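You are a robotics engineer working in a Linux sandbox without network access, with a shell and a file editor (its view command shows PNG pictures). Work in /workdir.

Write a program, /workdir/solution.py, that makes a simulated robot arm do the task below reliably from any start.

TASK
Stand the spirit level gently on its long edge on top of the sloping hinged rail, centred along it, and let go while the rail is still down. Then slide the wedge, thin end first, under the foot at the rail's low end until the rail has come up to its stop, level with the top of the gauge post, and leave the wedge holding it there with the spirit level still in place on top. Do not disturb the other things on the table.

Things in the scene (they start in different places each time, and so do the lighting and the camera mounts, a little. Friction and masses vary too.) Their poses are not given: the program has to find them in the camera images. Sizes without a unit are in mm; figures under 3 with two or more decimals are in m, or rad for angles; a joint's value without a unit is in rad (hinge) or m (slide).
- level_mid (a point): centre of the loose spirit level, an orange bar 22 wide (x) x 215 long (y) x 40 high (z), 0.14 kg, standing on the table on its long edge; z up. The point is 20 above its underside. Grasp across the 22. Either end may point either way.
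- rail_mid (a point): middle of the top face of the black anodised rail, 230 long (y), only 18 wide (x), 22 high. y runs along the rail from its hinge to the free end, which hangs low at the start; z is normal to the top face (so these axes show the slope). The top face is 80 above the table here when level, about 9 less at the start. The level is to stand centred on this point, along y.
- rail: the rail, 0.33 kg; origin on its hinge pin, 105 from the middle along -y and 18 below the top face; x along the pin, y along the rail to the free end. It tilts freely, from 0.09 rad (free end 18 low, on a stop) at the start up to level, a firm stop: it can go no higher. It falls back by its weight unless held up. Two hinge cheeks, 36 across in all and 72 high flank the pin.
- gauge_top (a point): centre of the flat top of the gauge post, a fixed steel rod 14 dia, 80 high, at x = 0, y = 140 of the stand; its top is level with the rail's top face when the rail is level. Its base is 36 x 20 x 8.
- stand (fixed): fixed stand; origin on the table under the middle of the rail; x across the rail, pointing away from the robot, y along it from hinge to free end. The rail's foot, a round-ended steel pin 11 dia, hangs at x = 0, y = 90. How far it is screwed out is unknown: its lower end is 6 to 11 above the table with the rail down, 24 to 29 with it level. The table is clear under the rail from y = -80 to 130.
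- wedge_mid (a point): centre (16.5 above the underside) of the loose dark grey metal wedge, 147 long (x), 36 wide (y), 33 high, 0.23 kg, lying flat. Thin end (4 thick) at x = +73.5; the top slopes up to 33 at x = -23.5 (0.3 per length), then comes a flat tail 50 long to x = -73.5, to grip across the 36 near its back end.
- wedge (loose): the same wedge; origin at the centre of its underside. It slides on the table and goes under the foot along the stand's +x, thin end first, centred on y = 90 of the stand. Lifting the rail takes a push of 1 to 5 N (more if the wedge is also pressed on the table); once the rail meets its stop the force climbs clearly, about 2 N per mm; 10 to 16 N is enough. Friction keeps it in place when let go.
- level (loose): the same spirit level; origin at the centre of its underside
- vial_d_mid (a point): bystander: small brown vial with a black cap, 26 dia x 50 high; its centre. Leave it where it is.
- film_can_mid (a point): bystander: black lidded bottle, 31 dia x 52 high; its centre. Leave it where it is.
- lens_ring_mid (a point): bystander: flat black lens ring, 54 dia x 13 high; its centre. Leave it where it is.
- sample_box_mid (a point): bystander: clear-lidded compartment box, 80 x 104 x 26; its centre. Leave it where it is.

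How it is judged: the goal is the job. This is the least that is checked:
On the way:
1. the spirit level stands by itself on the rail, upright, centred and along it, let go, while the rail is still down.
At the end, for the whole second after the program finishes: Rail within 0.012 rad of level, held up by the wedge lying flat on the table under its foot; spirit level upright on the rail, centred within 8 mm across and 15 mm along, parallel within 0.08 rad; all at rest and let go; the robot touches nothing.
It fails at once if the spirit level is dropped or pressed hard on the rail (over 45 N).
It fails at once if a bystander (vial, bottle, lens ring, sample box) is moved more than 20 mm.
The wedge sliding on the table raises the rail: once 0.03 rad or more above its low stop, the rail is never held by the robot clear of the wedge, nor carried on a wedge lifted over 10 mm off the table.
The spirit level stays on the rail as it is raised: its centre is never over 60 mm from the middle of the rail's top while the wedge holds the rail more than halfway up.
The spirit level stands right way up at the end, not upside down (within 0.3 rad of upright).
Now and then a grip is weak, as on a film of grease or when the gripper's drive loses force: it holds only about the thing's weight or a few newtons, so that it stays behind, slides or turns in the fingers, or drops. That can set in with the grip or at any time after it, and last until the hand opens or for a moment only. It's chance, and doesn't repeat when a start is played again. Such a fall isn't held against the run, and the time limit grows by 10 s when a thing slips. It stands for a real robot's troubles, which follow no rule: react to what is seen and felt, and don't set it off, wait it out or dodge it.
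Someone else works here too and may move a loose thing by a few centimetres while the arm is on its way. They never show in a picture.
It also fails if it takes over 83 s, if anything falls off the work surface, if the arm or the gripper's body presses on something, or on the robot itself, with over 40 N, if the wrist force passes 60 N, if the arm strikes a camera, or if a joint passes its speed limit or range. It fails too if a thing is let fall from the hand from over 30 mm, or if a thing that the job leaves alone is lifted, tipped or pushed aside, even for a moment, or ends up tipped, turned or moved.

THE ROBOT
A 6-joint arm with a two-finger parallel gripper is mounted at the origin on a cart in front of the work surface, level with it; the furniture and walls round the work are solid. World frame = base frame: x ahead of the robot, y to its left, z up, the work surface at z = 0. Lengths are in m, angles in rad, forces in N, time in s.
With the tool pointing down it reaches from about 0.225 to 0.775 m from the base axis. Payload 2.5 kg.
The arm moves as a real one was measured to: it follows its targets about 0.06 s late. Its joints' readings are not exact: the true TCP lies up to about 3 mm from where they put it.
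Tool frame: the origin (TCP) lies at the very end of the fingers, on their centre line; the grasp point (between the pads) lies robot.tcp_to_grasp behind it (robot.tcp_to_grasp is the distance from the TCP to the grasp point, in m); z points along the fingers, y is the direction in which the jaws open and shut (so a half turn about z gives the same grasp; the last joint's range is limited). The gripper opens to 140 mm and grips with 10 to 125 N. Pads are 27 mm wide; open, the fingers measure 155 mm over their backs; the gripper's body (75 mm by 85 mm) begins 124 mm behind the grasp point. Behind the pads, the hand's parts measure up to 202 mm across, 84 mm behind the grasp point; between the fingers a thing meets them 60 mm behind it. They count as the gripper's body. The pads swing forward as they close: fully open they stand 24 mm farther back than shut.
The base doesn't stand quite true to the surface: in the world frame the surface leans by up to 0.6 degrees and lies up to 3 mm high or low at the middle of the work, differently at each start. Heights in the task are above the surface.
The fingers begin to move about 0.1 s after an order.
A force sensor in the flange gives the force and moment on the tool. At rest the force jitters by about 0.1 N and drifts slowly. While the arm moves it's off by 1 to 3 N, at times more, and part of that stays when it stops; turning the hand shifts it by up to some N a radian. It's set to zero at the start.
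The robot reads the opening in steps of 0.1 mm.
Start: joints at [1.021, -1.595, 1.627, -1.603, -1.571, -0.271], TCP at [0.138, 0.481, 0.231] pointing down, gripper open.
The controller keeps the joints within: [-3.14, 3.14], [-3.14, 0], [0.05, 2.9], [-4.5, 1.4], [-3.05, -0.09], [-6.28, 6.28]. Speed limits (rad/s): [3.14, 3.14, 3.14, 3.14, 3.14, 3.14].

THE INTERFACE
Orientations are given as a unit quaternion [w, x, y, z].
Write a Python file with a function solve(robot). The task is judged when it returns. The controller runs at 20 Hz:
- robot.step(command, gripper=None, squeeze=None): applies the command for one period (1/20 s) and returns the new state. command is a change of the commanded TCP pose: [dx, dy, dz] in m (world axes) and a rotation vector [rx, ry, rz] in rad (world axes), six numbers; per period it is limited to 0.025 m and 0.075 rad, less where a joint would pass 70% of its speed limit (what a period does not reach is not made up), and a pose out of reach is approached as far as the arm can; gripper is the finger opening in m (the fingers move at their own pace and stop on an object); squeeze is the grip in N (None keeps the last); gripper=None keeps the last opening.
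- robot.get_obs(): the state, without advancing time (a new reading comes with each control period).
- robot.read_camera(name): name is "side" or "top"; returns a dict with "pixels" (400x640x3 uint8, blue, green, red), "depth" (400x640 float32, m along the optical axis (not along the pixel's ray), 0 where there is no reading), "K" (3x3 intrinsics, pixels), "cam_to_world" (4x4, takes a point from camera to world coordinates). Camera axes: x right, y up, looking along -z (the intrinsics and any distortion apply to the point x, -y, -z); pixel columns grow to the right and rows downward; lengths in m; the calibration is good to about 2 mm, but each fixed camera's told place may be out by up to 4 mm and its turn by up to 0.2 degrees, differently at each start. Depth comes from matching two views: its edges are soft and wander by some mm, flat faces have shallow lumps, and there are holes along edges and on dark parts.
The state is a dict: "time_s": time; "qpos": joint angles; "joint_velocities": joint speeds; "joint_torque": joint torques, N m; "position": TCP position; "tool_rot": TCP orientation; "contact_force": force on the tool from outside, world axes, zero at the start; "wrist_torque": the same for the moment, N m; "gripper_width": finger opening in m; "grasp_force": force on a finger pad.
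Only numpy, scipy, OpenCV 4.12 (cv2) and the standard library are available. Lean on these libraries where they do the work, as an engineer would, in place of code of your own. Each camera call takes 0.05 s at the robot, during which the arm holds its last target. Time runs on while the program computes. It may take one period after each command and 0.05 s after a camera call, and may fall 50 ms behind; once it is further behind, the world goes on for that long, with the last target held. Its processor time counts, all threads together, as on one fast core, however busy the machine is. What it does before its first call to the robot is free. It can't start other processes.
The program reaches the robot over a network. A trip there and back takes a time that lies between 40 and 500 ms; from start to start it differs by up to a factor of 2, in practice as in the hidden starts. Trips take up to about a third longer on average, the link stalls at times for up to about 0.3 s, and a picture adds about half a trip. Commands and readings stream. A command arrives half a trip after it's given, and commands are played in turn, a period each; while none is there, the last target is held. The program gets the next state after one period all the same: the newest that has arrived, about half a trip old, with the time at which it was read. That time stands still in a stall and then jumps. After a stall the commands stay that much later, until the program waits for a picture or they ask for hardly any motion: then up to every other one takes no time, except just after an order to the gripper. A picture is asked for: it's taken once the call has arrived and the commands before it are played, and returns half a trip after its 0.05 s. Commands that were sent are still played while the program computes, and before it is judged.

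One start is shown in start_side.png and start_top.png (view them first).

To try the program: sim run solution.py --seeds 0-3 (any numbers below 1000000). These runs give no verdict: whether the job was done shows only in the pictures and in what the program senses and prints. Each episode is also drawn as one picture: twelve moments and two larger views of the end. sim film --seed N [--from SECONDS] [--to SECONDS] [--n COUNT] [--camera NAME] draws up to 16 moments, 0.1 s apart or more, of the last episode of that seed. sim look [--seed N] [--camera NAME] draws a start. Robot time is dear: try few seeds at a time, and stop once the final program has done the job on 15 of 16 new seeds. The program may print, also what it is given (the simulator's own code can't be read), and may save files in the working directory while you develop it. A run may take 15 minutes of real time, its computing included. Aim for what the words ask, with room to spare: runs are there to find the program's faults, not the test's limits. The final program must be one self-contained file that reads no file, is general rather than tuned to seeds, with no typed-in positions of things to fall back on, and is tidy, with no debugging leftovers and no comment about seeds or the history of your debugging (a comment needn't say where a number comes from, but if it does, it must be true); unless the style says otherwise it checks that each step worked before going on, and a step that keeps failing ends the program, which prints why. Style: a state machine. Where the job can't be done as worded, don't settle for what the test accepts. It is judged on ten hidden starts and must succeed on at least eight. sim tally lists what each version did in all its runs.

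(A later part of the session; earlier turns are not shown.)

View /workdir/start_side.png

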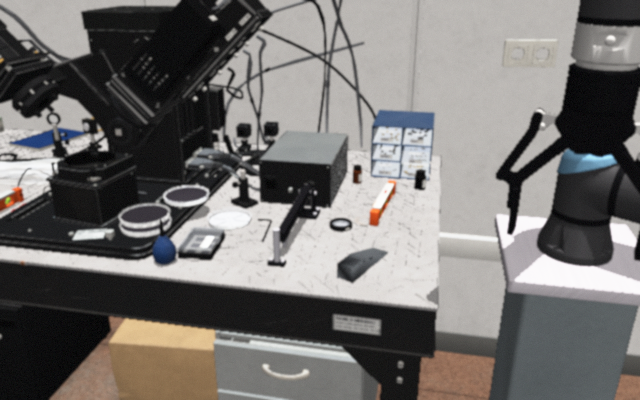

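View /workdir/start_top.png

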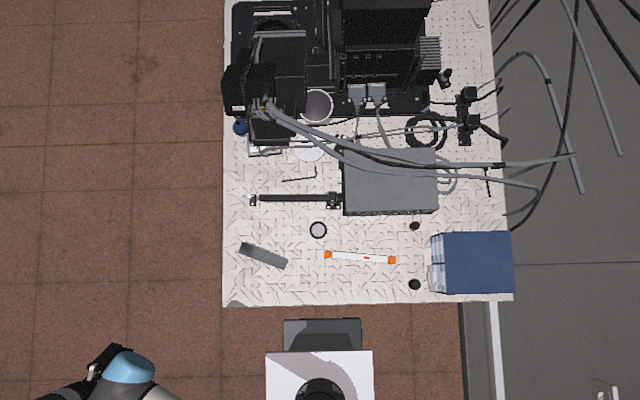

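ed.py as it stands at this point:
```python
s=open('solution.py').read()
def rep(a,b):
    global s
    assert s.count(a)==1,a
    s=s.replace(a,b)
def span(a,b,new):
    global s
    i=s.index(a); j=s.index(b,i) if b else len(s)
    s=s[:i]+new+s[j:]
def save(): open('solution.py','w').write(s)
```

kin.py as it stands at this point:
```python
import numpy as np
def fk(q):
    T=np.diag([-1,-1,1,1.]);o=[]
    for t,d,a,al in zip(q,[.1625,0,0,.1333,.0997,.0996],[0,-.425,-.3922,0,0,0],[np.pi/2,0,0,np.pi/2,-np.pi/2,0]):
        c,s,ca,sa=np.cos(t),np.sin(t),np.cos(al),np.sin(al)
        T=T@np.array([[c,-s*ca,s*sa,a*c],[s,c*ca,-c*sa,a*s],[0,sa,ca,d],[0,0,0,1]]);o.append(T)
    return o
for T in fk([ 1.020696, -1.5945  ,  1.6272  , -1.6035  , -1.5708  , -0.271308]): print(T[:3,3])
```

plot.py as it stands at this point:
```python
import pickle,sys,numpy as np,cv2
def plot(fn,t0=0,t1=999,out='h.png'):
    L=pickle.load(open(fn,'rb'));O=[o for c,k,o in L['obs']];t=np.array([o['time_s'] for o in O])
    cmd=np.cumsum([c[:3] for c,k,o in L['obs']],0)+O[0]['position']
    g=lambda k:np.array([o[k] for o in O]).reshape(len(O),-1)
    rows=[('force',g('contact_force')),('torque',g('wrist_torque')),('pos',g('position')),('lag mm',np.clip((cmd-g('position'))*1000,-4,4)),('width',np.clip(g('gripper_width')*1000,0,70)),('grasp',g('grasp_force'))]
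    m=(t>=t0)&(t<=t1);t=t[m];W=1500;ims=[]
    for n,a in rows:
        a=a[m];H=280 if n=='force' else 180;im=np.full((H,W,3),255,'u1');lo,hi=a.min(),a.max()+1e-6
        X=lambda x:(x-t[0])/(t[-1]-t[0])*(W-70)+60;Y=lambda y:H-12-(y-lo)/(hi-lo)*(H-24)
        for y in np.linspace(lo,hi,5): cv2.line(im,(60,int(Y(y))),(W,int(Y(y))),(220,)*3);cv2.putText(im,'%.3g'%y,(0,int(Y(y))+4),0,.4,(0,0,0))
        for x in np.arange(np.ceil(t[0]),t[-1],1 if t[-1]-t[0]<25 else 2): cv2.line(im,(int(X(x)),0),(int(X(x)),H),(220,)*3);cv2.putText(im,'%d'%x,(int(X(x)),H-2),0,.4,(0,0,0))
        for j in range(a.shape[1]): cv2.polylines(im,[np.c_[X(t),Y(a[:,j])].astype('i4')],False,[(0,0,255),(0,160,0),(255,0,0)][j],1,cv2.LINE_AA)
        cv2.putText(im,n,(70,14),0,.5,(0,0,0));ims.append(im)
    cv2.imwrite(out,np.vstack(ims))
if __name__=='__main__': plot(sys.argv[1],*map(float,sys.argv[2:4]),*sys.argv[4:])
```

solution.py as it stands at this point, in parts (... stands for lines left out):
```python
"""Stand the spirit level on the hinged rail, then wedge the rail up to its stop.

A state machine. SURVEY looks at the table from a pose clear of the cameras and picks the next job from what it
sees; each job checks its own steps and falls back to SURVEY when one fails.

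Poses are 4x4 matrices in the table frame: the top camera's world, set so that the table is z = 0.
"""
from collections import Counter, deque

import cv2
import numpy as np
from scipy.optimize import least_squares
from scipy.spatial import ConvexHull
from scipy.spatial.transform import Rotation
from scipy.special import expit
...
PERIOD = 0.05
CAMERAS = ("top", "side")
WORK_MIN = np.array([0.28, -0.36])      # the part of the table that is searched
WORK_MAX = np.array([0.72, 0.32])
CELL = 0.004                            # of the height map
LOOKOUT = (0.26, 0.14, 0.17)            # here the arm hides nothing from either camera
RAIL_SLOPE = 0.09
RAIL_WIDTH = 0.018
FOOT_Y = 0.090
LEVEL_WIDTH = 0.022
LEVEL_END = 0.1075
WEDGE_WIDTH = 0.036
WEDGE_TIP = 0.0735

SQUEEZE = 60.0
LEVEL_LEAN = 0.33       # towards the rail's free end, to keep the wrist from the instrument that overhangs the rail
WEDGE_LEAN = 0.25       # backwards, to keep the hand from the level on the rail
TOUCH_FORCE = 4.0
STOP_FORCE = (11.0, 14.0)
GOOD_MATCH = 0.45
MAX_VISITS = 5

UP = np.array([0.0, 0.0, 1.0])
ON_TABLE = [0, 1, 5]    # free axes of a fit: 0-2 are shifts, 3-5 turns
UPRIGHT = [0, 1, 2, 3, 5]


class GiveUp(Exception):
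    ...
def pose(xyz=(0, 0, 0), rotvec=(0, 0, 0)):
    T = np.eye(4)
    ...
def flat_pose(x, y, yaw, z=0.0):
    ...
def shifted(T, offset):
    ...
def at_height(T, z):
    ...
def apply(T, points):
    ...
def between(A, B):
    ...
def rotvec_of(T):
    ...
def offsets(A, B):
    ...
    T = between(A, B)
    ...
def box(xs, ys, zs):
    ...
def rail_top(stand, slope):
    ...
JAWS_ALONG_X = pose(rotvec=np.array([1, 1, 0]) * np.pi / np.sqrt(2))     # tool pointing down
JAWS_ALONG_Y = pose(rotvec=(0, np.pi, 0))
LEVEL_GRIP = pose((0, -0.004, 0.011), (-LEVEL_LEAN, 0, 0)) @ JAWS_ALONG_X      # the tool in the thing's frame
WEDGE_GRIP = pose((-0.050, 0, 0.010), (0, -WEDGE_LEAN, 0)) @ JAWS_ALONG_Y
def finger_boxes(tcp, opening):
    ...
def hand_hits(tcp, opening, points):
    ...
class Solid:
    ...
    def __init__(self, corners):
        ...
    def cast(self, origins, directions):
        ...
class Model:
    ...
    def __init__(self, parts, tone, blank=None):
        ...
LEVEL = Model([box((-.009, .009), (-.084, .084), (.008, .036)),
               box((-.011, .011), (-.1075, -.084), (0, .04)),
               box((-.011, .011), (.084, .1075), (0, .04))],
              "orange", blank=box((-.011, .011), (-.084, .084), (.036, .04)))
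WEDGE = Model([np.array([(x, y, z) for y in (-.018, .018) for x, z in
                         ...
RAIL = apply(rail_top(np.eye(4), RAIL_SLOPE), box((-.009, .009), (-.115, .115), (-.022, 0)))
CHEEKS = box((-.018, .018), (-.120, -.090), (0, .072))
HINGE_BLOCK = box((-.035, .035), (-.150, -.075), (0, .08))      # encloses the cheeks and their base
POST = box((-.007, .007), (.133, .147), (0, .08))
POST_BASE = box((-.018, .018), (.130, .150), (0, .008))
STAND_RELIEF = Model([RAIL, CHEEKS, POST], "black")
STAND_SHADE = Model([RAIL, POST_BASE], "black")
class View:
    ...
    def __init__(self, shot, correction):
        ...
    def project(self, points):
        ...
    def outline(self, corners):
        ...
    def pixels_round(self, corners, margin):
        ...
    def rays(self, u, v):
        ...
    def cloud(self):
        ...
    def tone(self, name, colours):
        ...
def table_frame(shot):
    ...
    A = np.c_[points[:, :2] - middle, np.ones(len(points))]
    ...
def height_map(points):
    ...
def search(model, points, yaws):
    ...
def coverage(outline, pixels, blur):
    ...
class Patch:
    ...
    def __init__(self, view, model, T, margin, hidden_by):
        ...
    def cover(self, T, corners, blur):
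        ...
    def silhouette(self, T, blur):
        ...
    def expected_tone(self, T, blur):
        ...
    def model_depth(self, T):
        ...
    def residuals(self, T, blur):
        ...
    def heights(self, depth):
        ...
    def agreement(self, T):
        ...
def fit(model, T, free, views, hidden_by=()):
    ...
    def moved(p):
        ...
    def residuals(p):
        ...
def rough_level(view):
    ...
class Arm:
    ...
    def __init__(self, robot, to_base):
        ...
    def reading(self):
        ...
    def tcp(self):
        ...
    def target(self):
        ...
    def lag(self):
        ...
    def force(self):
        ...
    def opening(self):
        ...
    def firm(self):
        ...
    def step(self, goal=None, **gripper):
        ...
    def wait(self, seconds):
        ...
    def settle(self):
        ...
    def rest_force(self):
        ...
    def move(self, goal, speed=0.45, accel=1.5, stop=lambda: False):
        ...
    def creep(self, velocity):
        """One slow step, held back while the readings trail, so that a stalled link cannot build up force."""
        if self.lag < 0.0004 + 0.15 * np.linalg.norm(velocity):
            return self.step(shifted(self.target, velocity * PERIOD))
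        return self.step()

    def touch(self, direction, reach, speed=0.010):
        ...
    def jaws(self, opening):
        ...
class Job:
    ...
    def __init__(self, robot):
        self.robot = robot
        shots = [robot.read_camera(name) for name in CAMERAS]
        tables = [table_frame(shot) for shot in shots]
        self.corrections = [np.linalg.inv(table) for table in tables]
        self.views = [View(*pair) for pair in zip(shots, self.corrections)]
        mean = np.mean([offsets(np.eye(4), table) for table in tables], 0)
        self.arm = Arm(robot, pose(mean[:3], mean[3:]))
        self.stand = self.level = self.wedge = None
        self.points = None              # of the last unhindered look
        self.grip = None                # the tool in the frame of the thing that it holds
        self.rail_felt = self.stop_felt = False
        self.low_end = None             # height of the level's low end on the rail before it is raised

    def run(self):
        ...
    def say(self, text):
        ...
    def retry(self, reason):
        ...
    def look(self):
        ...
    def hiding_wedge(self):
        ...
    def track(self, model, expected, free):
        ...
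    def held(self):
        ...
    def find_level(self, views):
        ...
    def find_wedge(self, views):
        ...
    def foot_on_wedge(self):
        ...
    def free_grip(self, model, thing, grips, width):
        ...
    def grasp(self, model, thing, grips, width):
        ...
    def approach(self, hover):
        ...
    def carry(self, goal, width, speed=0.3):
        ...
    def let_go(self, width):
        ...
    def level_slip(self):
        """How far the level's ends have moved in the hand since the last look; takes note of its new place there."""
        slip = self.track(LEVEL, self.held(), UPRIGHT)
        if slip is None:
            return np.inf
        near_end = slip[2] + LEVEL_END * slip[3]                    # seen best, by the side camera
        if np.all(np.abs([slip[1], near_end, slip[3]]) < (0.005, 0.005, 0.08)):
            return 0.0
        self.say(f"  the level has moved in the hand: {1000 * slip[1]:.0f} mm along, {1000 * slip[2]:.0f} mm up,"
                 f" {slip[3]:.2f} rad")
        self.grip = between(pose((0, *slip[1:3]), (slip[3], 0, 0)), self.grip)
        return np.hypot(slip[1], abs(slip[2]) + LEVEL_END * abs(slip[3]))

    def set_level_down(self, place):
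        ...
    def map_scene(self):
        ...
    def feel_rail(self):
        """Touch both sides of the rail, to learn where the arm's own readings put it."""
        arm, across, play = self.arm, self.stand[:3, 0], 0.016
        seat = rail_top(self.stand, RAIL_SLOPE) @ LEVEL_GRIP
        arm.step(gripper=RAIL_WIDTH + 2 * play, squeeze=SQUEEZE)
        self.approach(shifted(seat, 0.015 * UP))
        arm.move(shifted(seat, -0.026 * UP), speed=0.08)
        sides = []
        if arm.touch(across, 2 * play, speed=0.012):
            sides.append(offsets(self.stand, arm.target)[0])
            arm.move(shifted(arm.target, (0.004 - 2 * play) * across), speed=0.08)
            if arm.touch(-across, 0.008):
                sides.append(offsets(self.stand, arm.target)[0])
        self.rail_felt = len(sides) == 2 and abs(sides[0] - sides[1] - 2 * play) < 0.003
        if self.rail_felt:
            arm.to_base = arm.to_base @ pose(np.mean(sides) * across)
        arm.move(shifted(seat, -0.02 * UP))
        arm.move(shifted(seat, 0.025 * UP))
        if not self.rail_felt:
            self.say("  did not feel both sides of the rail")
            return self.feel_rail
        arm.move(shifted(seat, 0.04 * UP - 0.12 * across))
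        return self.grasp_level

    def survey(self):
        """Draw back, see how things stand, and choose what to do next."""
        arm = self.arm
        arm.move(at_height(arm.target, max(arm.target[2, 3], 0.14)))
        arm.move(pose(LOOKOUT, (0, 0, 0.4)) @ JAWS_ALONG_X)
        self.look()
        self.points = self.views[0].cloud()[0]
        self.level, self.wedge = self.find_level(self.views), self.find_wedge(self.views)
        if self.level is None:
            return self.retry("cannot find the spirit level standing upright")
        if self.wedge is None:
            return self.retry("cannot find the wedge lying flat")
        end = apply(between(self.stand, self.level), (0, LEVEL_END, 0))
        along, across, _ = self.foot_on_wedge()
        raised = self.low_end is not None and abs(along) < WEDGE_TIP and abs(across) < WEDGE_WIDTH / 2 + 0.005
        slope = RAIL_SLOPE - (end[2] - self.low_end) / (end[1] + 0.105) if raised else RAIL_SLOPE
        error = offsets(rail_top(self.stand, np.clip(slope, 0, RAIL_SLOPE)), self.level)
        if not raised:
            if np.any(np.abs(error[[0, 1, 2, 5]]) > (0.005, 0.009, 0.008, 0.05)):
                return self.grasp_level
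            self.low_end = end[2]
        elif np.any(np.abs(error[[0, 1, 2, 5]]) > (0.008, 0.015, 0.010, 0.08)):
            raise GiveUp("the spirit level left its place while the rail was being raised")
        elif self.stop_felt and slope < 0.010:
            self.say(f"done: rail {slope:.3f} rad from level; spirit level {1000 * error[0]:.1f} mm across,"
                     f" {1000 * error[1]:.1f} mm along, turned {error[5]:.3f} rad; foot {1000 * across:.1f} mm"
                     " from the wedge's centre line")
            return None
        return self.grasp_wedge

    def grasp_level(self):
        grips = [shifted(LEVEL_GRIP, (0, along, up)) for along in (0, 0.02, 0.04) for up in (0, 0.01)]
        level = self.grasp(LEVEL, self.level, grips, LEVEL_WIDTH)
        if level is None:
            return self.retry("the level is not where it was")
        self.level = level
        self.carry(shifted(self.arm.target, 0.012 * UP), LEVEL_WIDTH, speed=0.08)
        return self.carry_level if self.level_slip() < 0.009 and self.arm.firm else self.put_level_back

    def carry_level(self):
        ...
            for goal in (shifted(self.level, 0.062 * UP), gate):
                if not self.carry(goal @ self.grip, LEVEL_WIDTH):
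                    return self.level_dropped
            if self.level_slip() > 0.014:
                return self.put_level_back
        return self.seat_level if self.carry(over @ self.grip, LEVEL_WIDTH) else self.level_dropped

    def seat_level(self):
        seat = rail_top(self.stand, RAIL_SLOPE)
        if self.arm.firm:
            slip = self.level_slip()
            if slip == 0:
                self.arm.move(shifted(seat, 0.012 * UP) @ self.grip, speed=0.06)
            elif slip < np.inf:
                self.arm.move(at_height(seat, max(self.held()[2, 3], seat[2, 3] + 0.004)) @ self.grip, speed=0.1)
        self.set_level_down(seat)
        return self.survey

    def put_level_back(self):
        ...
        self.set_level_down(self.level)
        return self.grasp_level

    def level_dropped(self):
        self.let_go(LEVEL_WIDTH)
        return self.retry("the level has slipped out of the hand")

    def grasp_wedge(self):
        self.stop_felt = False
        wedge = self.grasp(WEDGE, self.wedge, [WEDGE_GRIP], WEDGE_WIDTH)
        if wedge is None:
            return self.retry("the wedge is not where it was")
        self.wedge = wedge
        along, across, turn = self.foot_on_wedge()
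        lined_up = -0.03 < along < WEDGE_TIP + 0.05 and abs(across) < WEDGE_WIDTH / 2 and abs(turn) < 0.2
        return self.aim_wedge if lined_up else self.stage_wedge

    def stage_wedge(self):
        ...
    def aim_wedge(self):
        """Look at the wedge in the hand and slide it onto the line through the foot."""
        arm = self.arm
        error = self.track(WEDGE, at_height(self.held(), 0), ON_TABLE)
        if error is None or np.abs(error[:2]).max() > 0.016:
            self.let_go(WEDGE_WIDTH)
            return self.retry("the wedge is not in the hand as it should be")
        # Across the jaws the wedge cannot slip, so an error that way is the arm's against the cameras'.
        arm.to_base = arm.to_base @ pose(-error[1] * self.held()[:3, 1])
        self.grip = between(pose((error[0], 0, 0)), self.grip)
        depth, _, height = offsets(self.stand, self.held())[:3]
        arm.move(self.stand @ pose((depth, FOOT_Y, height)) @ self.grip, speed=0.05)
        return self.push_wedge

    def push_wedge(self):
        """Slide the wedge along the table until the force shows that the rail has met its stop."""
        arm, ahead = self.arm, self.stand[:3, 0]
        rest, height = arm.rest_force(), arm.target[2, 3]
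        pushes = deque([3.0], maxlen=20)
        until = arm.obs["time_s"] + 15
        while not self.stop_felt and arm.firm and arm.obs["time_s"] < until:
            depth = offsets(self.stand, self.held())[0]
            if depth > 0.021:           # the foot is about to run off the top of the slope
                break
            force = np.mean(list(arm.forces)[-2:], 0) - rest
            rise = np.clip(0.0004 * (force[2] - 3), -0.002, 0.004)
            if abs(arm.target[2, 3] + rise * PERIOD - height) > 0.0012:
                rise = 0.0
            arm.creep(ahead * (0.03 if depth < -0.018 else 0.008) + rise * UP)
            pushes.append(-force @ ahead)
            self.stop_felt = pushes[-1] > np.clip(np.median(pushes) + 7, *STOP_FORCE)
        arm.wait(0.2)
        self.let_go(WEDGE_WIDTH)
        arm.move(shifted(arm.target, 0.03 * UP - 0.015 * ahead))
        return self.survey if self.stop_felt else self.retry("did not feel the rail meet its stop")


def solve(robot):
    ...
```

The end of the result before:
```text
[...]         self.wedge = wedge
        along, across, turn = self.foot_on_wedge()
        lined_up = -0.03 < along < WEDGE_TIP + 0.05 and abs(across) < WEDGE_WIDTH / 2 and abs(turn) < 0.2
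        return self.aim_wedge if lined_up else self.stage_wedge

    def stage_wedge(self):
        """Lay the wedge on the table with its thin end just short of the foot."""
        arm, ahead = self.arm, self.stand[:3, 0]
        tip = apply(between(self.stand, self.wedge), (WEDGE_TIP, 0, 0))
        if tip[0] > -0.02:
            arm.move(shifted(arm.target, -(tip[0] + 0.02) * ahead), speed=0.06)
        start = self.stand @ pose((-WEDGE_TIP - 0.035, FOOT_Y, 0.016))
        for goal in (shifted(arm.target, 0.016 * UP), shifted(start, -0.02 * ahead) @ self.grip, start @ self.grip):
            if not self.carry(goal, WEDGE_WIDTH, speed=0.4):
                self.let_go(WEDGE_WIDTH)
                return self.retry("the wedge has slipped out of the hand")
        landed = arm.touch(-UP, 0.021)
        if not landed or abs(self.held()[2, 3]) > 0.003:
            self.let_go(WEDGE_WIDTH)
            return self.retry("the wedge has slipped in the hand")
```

```bash
cd /workdir; python3 - <<'E'
from ed import *
rep('''A state machine. SURVEY looks at the table from a pose clear of the cameras and picks the next job from what it
sees; each job checks its own steps and falls back to SURVEY when one fails.
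''','''A state machine. When all goes well it runs

    MAP_SCENE > FEEL_RAIL > GRASP_LEVEL > CARRY_LEVEL > SEAT_LEVEL > SURVEY
              > GRASP_WEDGE > STAGE_WEDGE > AIM_WEDGE > PUSH_WEDGE > SURVEY

Each state checks its work. After a slip, or when a thing has been moved, the hand lets go and SURVEY picks the next
state from what it sees. A state that keeps failing ends the program.
''')
rep('''        self.rail_felt = self.stop_felt = False
''','''        self.stop_felt = False
        self.side_bias = 0.0            # how far across the cameras put a level that the jaws hold centred
''')
import ed
ed.s=ed.s.replace('self.rail_felt','felt')
rep('''        near_end = slip[2]''','''        self.side_bias = np.clip(slip[0], -0.004, 0.004)
        near_end = slip[2]''')
rep('''        if not raised:
''','''        error[0] -= self.side_bias
        if not raised:
''')
rep('if error is None or np.abs(error[:2]).max() > 0.016:','if error is None or abs(error[0]) > 0.010 or abs(error[1]) > 0.016:')
rep('TOUCH_FORCE = 4.0\nSTOP_FORCE = (11.0, 14.0)\nGOOD_MATCH = 0.45\nMAX_VISITS = 5\n','''TOUCH_FORCE = 4.0
STOP_FORCE = (11.0, 14.0)       # least and most push that counts as the rail's stop
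GOOD_MATCH = 0.45               # of a model with the pictures, from 0 to 1
MAX_VISITS = 5                  # to one state
''')
rep('''            return self.step(shifted(self.target, velocity * PERIOD))
        return self.step()
''','''            self.step(shifted(self.target, velocity * PERIOD))
        else:
            self.step()
''')
rep('''            rise = np.clip(0.0004 * (force[2] - 3), -0.002, 0.004)
''','''            rise = np.clip(0.0004 * (force[2] - 3), -0.002, 0.004)      # keeps it pressed lightly on the table
''')
rep('''    def seat_level(self):
''','''    def seat_level(self):
        """Stand the level on the rail; with a failing grip, without stopping to look first."""
''')
rep('''    def grasp_level(self):
''','''    def grasp_level(self):
        """Grip the level across its middle, lift it a little and see that it comes along."""
''')
rep('''    def grasp_wedge(self):
''','''    def grasp_wedge(self):
        """Grip the wedge by its tail."""
''')
save()
E
cat > audit.py <<'E'
import pickle,glob,sys
from solution import *
from kin import fk
from scipy.spatial import cKDTree
np.set_printoptions(suppress=True,linewidth=200)
for fn in sys.argv[1:]:
    L=pickle.load(open(fn,'rb'));F=L['fits'];Tc=F[1][4][0];st=F[1][6][0]
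    V=[View(s,Tc@np.linalg.inv(s['cam_to_world'])) for s in (L['shots'][0][2],L['shots'][-2][2])]
    def blobs(v):
        p,c=v.cloud();g=(v.pixels.mean(2)<.42*v.table_colour.mean()).astype('u1')
        n,l,s,ce=cv2.connectedComponentsWithStats(g);o=[]
        for i in range(1,n):
            r=v.rays(ce[i,:1],ce[i,1:])[0];w=v.origin-r*v.origin[2]/r[2]
            if 25<s[i,4]<200 and .3<w[0]<.56 and -.34<w[1]<.05: o.append(w[:2])
        return np.array(o)
    a,b=blobs(V[0]),blobs(V[1]);mv=cKDTree(b).query(a)[0]*1000
    P=[]
    for k in (0,1):
        v=View(L['shots'][k][2],np.eye(4));vv,u=np.nonzero(v.depth>0);P.append(v.origin+v.rays(u,vv)*v.depth[vv,u,None])
    P=np.vstack(P);P=P[(P[:,2]>.25)&(P[:,0]>.5)&(P[:,0]<1)&(P[:,2]<.7)&(abs(P[:,1])<.4)]
    t=cKDTree(P);P=P[t.query(P,16)[0][:,-1]<.011];t=cKDTree(P);best=(9,)
    for c,k,o in L['obs'][::3]:
        J=[T[:3,3] for T in fk(o['qpos'])];ax=(J[4]-J[5])/.0996;n=(J[3]-J[2])/.1333
        for nm,A,B,r in (('w3',J[4]+.02*ax,J[5]-.1*ax,.048),('w2',J[3],J[4],.048),('w1',J[2]-.02*n,J[3],.048),('fa',J[1],J[2],.045)):
            d=t.query(np.linspace(A,B,10))[0].min()-r;best=min(best,(d,nm,o['time_s']))
    lv=[offsets(f[6][0],LEV) for f in [] ]
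    print(fn[5:],'bystander shift mm',mv.round(1),'clearance %.0f %s %.1f'%(best[0]*1000,*best[1:]))
E
sed -i '/^for T in fk/d' kin.py; python3 audit.py logs/226[1-7]*; cat > t7.py <<'E'
import pickle,glob
from solution import *
np.set_printoptions(suppress=True,linewidth=200)
class J(Job):
    def __init__(s):pass
o=[]
for fn in sorted(glob.glob('logs/226[1-7]*')):
  L=pickle.load(open(fn,'rb'));seen=set()
  for n,tone,T0,free,Ts,hid,(T,match) in L['fits']:
    if tone!='orange' or hid or Ts[0][2,3]<1: continue
    j=J();j.views=[View(L['shots'][n-2+k][2],Tc@np.linalg.inv(L['shots'][n-2+k][2]['cam_to_world'])) for k,Tc in enumerate(Ts)]
    A=j.find_level(j.views);e=offsets(T,A)*1000;o.append(e)
    if abs(e[:3]).max()>1.5 or (T[2,3]==0)!=(A[2,3]==0): print(fn,n,T[2,3].round(3),e.round(1))
print(len(o),np.abs(o).max(0).round(1))
E
python3 t7.py
```

```text
226159_1279.pkl bystander shift mm [0.6 0.3 0. ] clearance 57 w3 24.2
226159_1280.pkl bystander shift mm [0.3 0.2 0. ] clearance 35 w3 20.1
226159_1282.pkl bystander shift mm [0.3 0.2 0.5] clearance 49 w3 20.2
226159_1285.pkl bystander shift mm [0.6 0.2 0. ] clearance 48 w3 26.2
226300_1435.pkl bystander shift mm [0.7 0.  0. ] clearance 67 w3 20.9
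226300_1436.pkl bystander shift mm [0.5 0.3 0. ] clearance 59 w3 20.1
226300_1438.pkl bystander shift mm [0.3 0.2 0. ] clearance 41 w3 24.6
226300_1439.pkl bystander shift mm [0.2 0.2 0. ] clearance 67 w3 8.9
226345_1467.pkl bystander shift mm [0.2 0.1 0.2] clearance 22 w3 20.9
226355_1475.pkl bystander shift mm [73.2  0.6  0.8  0.   0.1] clearance 51 w3 28.8
226355_1478.pkl bystander shift mm [0.4 0.  0.3] clearance 63 w3 19.7
226358_1491.pkl bystander shift mm [0.4 0.4 0. ] clearance 34 w3 24.1
226625_1684.pkl bystander shift mm [0.  0.2 0.2] clearance 57 w3 25.4
226706_1712.pkl bystander shift mm [310.6   0.    0.2] clearance 49 w3 8.8
226756_1731.pkl bystander shift mm [0.2 0.1 0.6 0.2] clearance 33 w3 19.4
logs/226706_1712.pkl 8 0.0 [-0.   1.9  2.8 46.8 -0.1  0. ]
55 [ 0.4  1.9  2.8 46.8  0.8 10.6]
```

```bash
cd /workdir; python3 - <<'E'
import pickle,cv2,numpy as np
r=[]
for f in ('226355_1475','226706_1712'):
    L=pickle.load(open(f'logs/{f}.pkl','rb'))
    r.append(np.hstack([cv2.resize(L['shots'][k][2]['pixels'][170:310,220:450],None,fx=3,fy=3,interpolation=2) for k in (0,-2)]))
cv2.imwrite('z.png',np.vstack(r))
E
(cat solution.py wrap.txt inject.txt; echo "FAULT=('CARRY_LEVEL',18,6,0.026)") > f2.py; sim run f2.py --seeds 14,16
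```

View /workdir/z.png

```text
seed 14: ran (50.78 s, 1.9 s of it while the program computed)
  peaks (forces smoothed over 0.04 s; joint_speed as a share of its limit): {'wrist_N': 19.55, 'joint_speed': 0.54}
  printed:
    LOG logs/226915_1868.pkl
      0.3 s  MAP_SCENE
      0.3 s  FEEL_RAIL
      9.4 s  GRASP_LEVEL
     13.6 s  CARRY_LEVEL
    INJECT
     15.4 s  LEVEL_DROPPED
     15.8 s    the level has slipped out of the hand
     15.8 s  SURVEY
     17.3 s  GRASP_LEVEL
     22.4 s  CARRY_LEVEL
     25.3 s  SEAT_LEVEL
     28.3 s  SURVEY
     30.2 s  GRASP_WEDGE
     34.6 s  STAGE_WEDGE
     39.7 s  AIM_WEDGE
     40.4 s  PUSH_WEDGE
     46.7 s  SURVEY
     48.8 s  done: rail 0.000 rad from level; spirit level 0.8 mm across, -1.6 mm along, turned 0.013 rad; foot -0.0 mm from the wedge's centre line
seed 16: ran (60.68 s, 2.69 s of it while the program computed)
  peaks (forces smoothed over 0.04 s; joint_speed as a share of its limit): {'wrist_N': 20.32, 'joint_speed': 0.46}; upsets: ['level was moved 20 mm at 2.4 s']
  printed:
    LOG logs/226916_1869.pkl
      0.2 s  MAP_SCENE
      0.2 s  FEEL_RAIL
      9.5 s  GRASP_LEVEL
     10.9 s    the level is not where it was
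     10.9 s  SURVEY
     13.1 s  GRASP_LEVEL
     18.0 s  CARRY_LEVEL
    INJECT
     19.7 s  LEVEL_DROPPED
     20.0 s    the level has slipped out of the hand
     20.0 s  SURVEY
     21.4 s  GRASP_LEVEL
     26.3 s  CARRY_LEVEL
     29.0 s  SEAT_LEVEL
     31.9 s  SURVEY
     33.8 s  GRASP_WEDGE
     37.9 s  STAGE_WEDGE
     41.2 s    the wedge has slipped in the hand
     41.2 s  SURVEY
     43.3 s  GRASP_WEDGE
     48.1 s  AIM_WEDGE
     48.5 s  PUSH_WEDGE
     56.7 s  SURVEY
     58.8 s  done: rail -0.001 rad from level; spirit level 0.2 mm across, -0.9 mm along, turned 0.018 rad; foot -0.2 mm from the wedge's centre line
seed 14 drawn, picture: /workdir/pics/film_25_14.png
seed 16 drawn, picture: /workdir/pics/film_25_16.png
2 run
```

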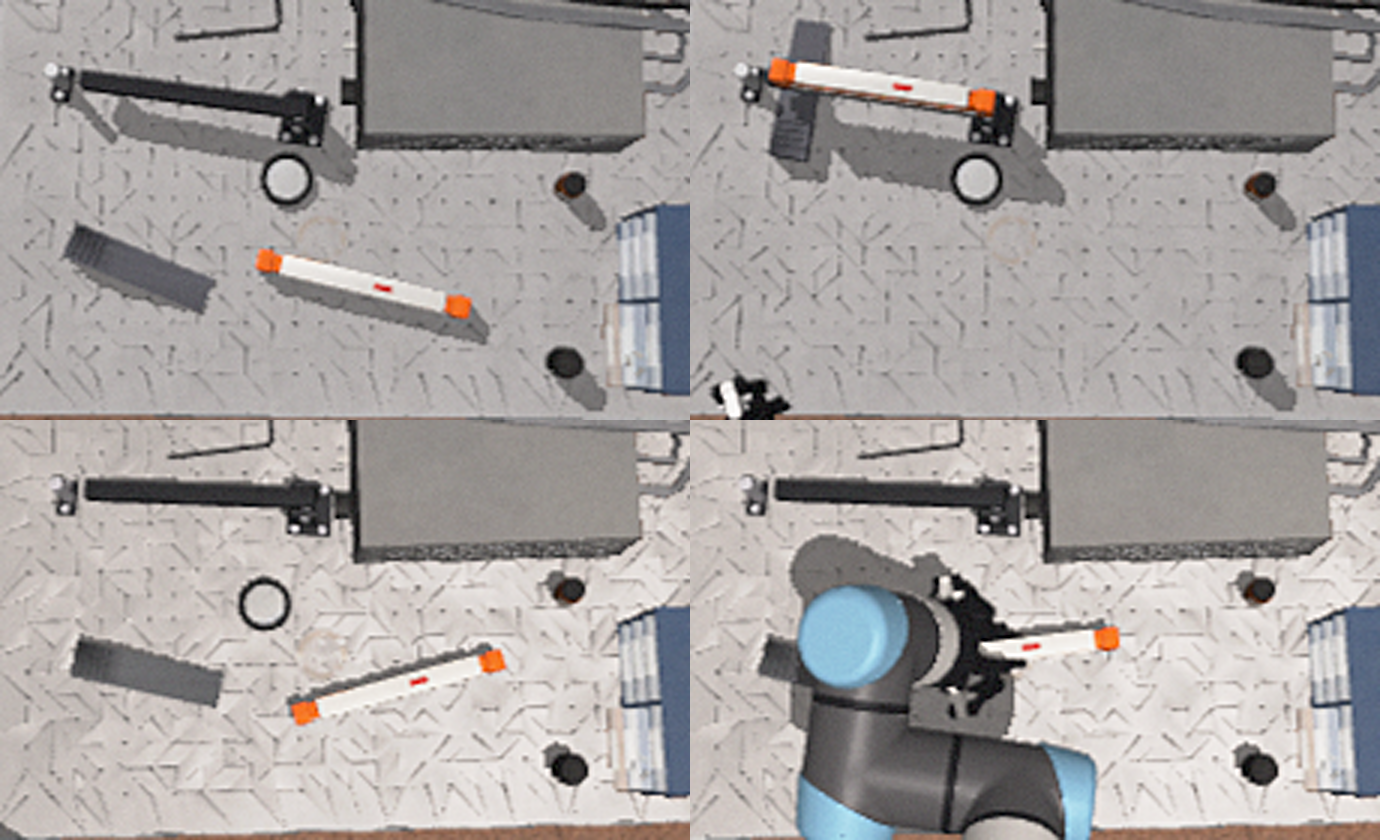

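```bash
cd /workdir; python3 plot.py logs/226916_1869.pkl 36 43; python3 -m pyflakes solution.py 2>&1 | head; awk 'length>120' solution.py; sed -n 45,325p solution.py
```

View /workdir/h.png

```text
MAX_VISITS = 5                  # to one state

UP = np.array([0.0, 0.0, 1.0])
ON_TABLE = [0, 1, 5]    # free axes of a fit: 0-2 are shifts, 3-5 turns
UPRIGHT = [0, 1, 2, 3, 5]


class GiveUp(Exception):
    """The job cannot be finished."""


# ---------------------------------------------------------------- geometry

def pose(xyz=(0, 0, 0), rotvec=(0, 0, 0)):
    T = np.eye(4)
    T[:3, :3] = cv2.Rodrigues(np.array(rotvec, float))[0]
    T[:3, 3] = xyz
    return T


def flat_pose(x, y, yaw, z=0.0):
    return pose((x, y, z), (0, 0, yaw))


def shifted(T, offset):
    return pose(offset) @ T


def at_height(T, z):
    return shifted(T, UP * (z - T[2, 3]))


def apply(T, points):
    return np.asarray(points) @ T[:3, :3].T + T[:3, 3]


def between(A, B):
    """Pose B in the frame A."""
    return np.linalg.solve(A, B)


def rotvec_of(T):
    return Rotation.from_matrix(T[:3, :3]).as_rotvec()


def offsets(A, B):
    """Shift and turn of B along the axes of A, as six numbers."""
    T = between(A, B)
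    return np.r_[T[:3, 3], rotvec_of(T)]


def box(xs, ys, zs):
    return np.array([(x, y, z) for x in xs for y in ys for z in zs], float)


def rail_top(stand, slope):
    """Frame at the middle of the rail's top face."""
    return stand @ pose((0, -0.105, 0.062), (-slope, 0, 0)) @ pose((0, 0.105, 0.018))


JAWS_ALONG_X = pose(rotvec=np.array([1, 1, 0]) * np.pi / np.sqrt(2))     # tool pointing down
JAWS_ALONG_Y = pose(rotvec=(0, np.pi, 0))
LEVEL_GRIP = pose((0, -0.004, 0.011), (-LEVEL_LEAN, 0, 0)) @ JAWS_ALONG_X      # the tool in the thing's frame
WEDGE_GRIP = pose((-0.050, 0, 0.010), (0, -WEDGE_LEAN, 0)) @ JAWS_ALONG_Y


def finger_boxes(tcp, opening):
    """Corners of the boxes that enclose the two fingers."""
    half = opening / 2
    return [apply(tcp, box((-.015, .015), (side * half, side * (half + .016)), (-.075, .001))) for side in (-1, 1)]


def hand_hits(tcp, opening, points):
    """How many of the points lie in the way of the fingers or of the linkage behind them."""
    local = apply(np.linalg.inv(tcp), points)
    (x, y), back, half = np.abs(local[:, :2]).T, -local[:, 2], opening / 2
    fingers = (x < 0.018) & (y > half - 0.003) & (y < half + 0.016) & (back > -0.002)
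    linkage = (x < 0.026) & (y < 0.068 + 0.55 * half) & (back > 0.065)
    return np.count_nonzero(fingers | linkage)


class Solid:
    """A convex part."""

    def __init__(self, corners):
        self.corners = corners
        self.planes = np.unique(ConvexHull(corners).equations.round(7), axis=0)

    def cast(self, origins, directions):
        """Where rays enter and leave the part; they miss it if they leave first."""
        normals, distances = self.planes[:, :3], self.planes[:, 3]
        rate = directions @ normals.T
        t = -(origins @ normals.T + distances) / np.where(np.abs(rate) < 1e-9, 1e-9, rate)
        entering = rate <= -1e-9
        return np.where(entering, t, -np.inf).max(-1), np.where(entering, np.inf, t).min(-1)


class Model:
    """Convex parts of one tone; `blank` is a part on top of them that lacks the tone."""

    def __init__(self, parts, tone, blank=None):
        self.parts = [Solid(corners) for corners in parts]
        self.corners = np.vstack(parts)
        self.bulk = Solid(self.corners)
        self.tone = tone
        self.blank = blank


LEVEL = Model([box((-.009, .009), (-.084, .084), (.008, .036)),
               box((-.011, .011), (-.1075, -.084), (0, .04)),
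               box((-.011, .011), (.084, .1075), (0, .04))],
              "orange", blank=box((-.011, .011), (-.084, .084), (.036, .04)))
WEDGE = Model([np.array([(x, y, z) for y in (-.018, .018) for x, z in
                         ((.0735, 0), (.0735, .004), (-.0235, .033), (-.0735, .033), (-.0735, 0))])], "grey")
RAIL = apply(rail_top(np.eye(4), RAIL_SLOPE), box((-.009, .009), (-.115, .115), (-.022, 0)))
CHEEKS = box((-.018, .018), (-.120, -.090), (0, .072))
HINGE_BLOCK = box((-.035, .035), (-.150, -.075), (0, .08))      # encloses the cheeks and their base
POST = box((-.007, .007), (.133, .147), (0, .08))
POST_BASE = box((-.018, .018), (.130, .150), (0, .008))
STAND_RELIEF = Model([RAIL, CHEEKS, POST], "black")
STAND_SHADE = Model([RAIL, POST_BASE], "black")


# ---------------------------------------------------------------- vision

class View:
    """One picture, with its camera placed in the table frame."""

    def __init__(self, shot, correction):
        self.K, self.depth, self.pixels = shot["K"], shot["depth"], shot["pixels"]
        self.T = correction @ shot["cam_to_world"]
        self.origin = self.T[:3, 3]
        x, y, w, h = cv2.boundingRect(self.outline(box(*zip(WORK_MIN, WORK_MAX), (0,))))
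        colours = self.pixels[max(y, 0):y + h:3, max(x, 0):x + w:3].reshape(-1, 3).astype(float)
        grey = colours.mean(1)
        self.table_colour = np.median(colours[grey >= np.percentile(grey, 60)], 0)

    def project(self, points):
        p = (points - self.origin) @ self.T[:3, :3] * (1, -1, -1)
        return (p / p[:, 2:] @ self.K.T)[:, :2]

    def outline(self, corners):
        return cv2.convexHull(self.project(corners).round().astype(np.int32))

    def pixels_round(self, corners, margin):
        """Columns and rows of the pixels within a margin of a convex body's outline."""
        mask = np.zeros(self.depth.shape, np.uint8)
        outline = self.outline(corners)
        cv2.fillConvexPoly(mask, outline, 1)
        cv2.polylines(mask, [outline], True, 1, 2 * margin + 1)
        v, u = np.nonzero(mask)
        return u, v

    def rays(self, u, v):
        x, y = (u - self.K[0, 2]) / self.K[0, 0], (v - self.K[1, 2]) / self.K[1, 1]
        return np.stack([x, -y, -np.ones_like(x)], -1) @ self.T[:3, :3].T

    def cloud(self):
        """Points over the work area, and their colours."""
        u, v = self.pixels_round(box(*zip(WORK_MIN, WORK_MAX), (0, 0.2)), 0)
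        points = self.origin + self.rays(u, v) * self.depth[v, u, None]
        keep = (self.depth[v, u] > 0) & np.all((points > (*WORK_MIN, -0.02)) & (points < (*WORK_MAX, 0.25)), 1)
        return points[keep], self.pixels[v[keep], u[keep]].astype(float)

    def tone(self, name, colours):
        """How much each colour looks like the named material, from 0 to 1."""
        if name == "orange":
            warmth = (colours - self.table_colour) @ (-1, 0, 1)
            full = max(np.sort(warmth)[-40:].mean(), 70)
            return np.clip((warmth / full - 0.15) / 0.45, 0, 1)
        light, dark = (0.9, 0.65) if name == "grey" else (0.65, 0.4)
        return np.clip((light - colours.mean(1) / self.table_colour.mean()) / (light - dark), 0, 1)


def table_frame(shot):
    """Pose of the table's plane as this camera has it."""
    points = View(shot, np.eye(4)).cloud()[0][::3]
    points = points[points[:, 2] < 0.02]
    middle = (WORK_MIN + WORK_MAX) / 2
    A = np.c_[points[:, :2] - middle, np.ones(len(points))]
    sx, sy, z = least_squares(lambda p: A @ p - points[:, 2], np.zeros(3), loss="cauchy", f_scale=0.002).x
    return pose((*middle, z), (sy, -sx, 0)) @ pose((*-middle, 0))


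def height_map(points):
    heights = np.full(np.ceil((WORK_MAX - WORK_MIN) / CELL).astype(int) + 1, np.nan, np.float32)
    np.fmax.at(heights, tuple(((points[:, :2] - WORK_MIN) / CELL).round().astype(int).T), points[:, 2])
    return heights


def search(model, points, yaws):
    """Pose and 0-1 score of the best match of the model, with bare table round it, to the points' heights."""
    margin = 0.016
    n = int((np.linalg.norm(model.corners[:, :2], axis=1).max() + margin) / CELL) + 1
    grid = np.dstack([*np.mgrid[-n:n + 1, -n:n + 1] * CELL, np.ones((2 * n + 1, 2 * n + 1))])
    casts = [part.cast(grid, -UP) for part in model.parts]
    shape = np.float32(np.max([np.where(enter < leave, 1 - enter, 0) for enter, leave in casts], 0))
    support = cv2.dilate(np.float32(shape > 0), np.ones((3, 3)), iterations=round(margin / CELL))
    heights = height_map(points)
    known, z = np.float32(np.isfinite(heights)), np.clip(np.nan_to_num(heights), 0, 0.1)
    best = (None, -np.inf)
    for yaw in yaws:
        turn = cv2.getRotationMatrix2D((n, n), np.degrees(yaw), 1)
        t, m = (cv2.warpAffine(a, turn, a.shape) for a in (shape, support))
        zt, zz, tt = (cv2.filter2D(a, -1, kernel, borderType=cv2.BORDER_CONSTANT)
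                      for a, kernel in ((z, t), (z * z, m), (known, t * t)))
        score = 2 * zt / (zz + tt + 0.1 * (t * t).sum())
        cell = np.unravel_index(score.argmax(), score.shape)
        if score[cell] > best[1]:
            best = (flat_pose(*(WORK_MIN + CELL * np.array(cell)), yaw), score[cell])
    return best


def coverage(outline, pixels, blur):
    """Share of each pixel inside the outline's convex hull."""
    hull = outline[cv2.convexHull(np.float32(outline), returnPoints=False)[:, 0]]
    edges = np.roll(hull, -1, 0) - hull
    inward = edges[:, ::-1] * (-1, 1) / (np.linalg.norm(edges, axis=1, keepdims=True) + 1e-9)
    return expit((inward @ pixels.T - (inward * hull).sum(1)[:, None]).min(0) / blur)


class Patch:
    """The pixels of one view round a model's expected place, less those that other things hide."""

    def __init__(self, view, model, T, margin, hidden_by):
        self.view, self.model = view, model
        corners = apply(T, model.corners)
        u, v = view.pixels_round(corners, margin)
        rays, depth = view.rays(u, v), view.depth[v, u]
        hidden = np.zeros(view.depth.shape, np.uint8)
        hidden[v, u] = (depth > 0) & (view.origin[2] + rays[:, 2] * depth > corners[:, 2].max() + 0.025)
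        hidden = cv2.dilate(hidden, np.ones((3, 3)))
        for body in hidden_by:
            cv2.fillConvexPoly(hidden, view.outline(body), 1)
        keep = hidden[v, u] == 0
        self.uv, self.rays, self.depth = np.c_[u, v][keep].astype(float), rays[keep], depth[keep]
        self.tone = view.tone(model.tone, view.pixels[v, u].astype(float))[keep]
        self.inner = (self.depth > 0) & (self.silhouette(T, 0.5) > 0.95)

    def cover(self, T, corners, blur):
        return coverage(self.view.project(apply(T, corners)), self.uv, blur)

    def silhouette(self, T, blur):
        return np.max([self.cover(T, part.corners, blur) for part in self.model.parts], 0)

    def expected_tone(self, T, blur):
        tone = self.silhouette(T, blur)
        if self.model.blank is not None and (self.view.origin - T[:3, 3]) @ T[:3, 2] > 0.05:
            tone = tone * (1 - self.cover(T, self.model.blank, blur))
        return tone

    def model_depth(self, T):
        return self.model.bulk.cast((self.view.origin - T[:3, 3]) @ T[:3, :3], self.rays @ T[:3, :3])[0]

    def residuals(self, T, blur):
        tone_error = self.expected_tone(T, blur) - self.tone
        depth_error = self.model_depth(T) - self.depth
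        if self.model.tone == "black":
            return 2 * tone_error
        if self.model.tone == "orange":
            return np.r_[2 * tone_error, 0.3 * np.tanh(depth_error[self.inner] / 0.008)]
        # Shadows are as grey as the wedge, so there only height tells it from the table.
        seen = self.heights(self.depth)
        expected = np.clip(self.heights(self.model_depth(T)), 0, T[2, 3] + 0.035) * self.silhouette(T, 0.7)
        return np.r_[2 * np.maximum(tone_error, 0.05 * tone_error), np.tanh((expected - seen)[self.depth > 0] / 0.02)]

    def heights(self, depth):
        return self.view.origin[2] + self.rays[:, 2] * depth

    def agreement(self, T):
        """Overlap and union, in pixels, of the model with what is seen."""
        expected, seen = self.expected_tone(T, 0.4), self.tone
        if self.model.tone == "grey":
            expected = expected * (self.heights(self.model_depth(T)) > 0.012) * (self.depth > 0)
            seen = seen * (self.heights(self.depth) > 0.012) * (self.depth > 0)
        return np.minimum(expected, seen).sum(), np.maximum(expected, seen).sum()


def fit(model, T, free, views, hidden_by=()):
    """Refine a pose along the free axes of its own frame; also returns how well it matches, from 0 to 1."""
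    unit = np.array([0.003] * 3 + [0.03] * 3)
```

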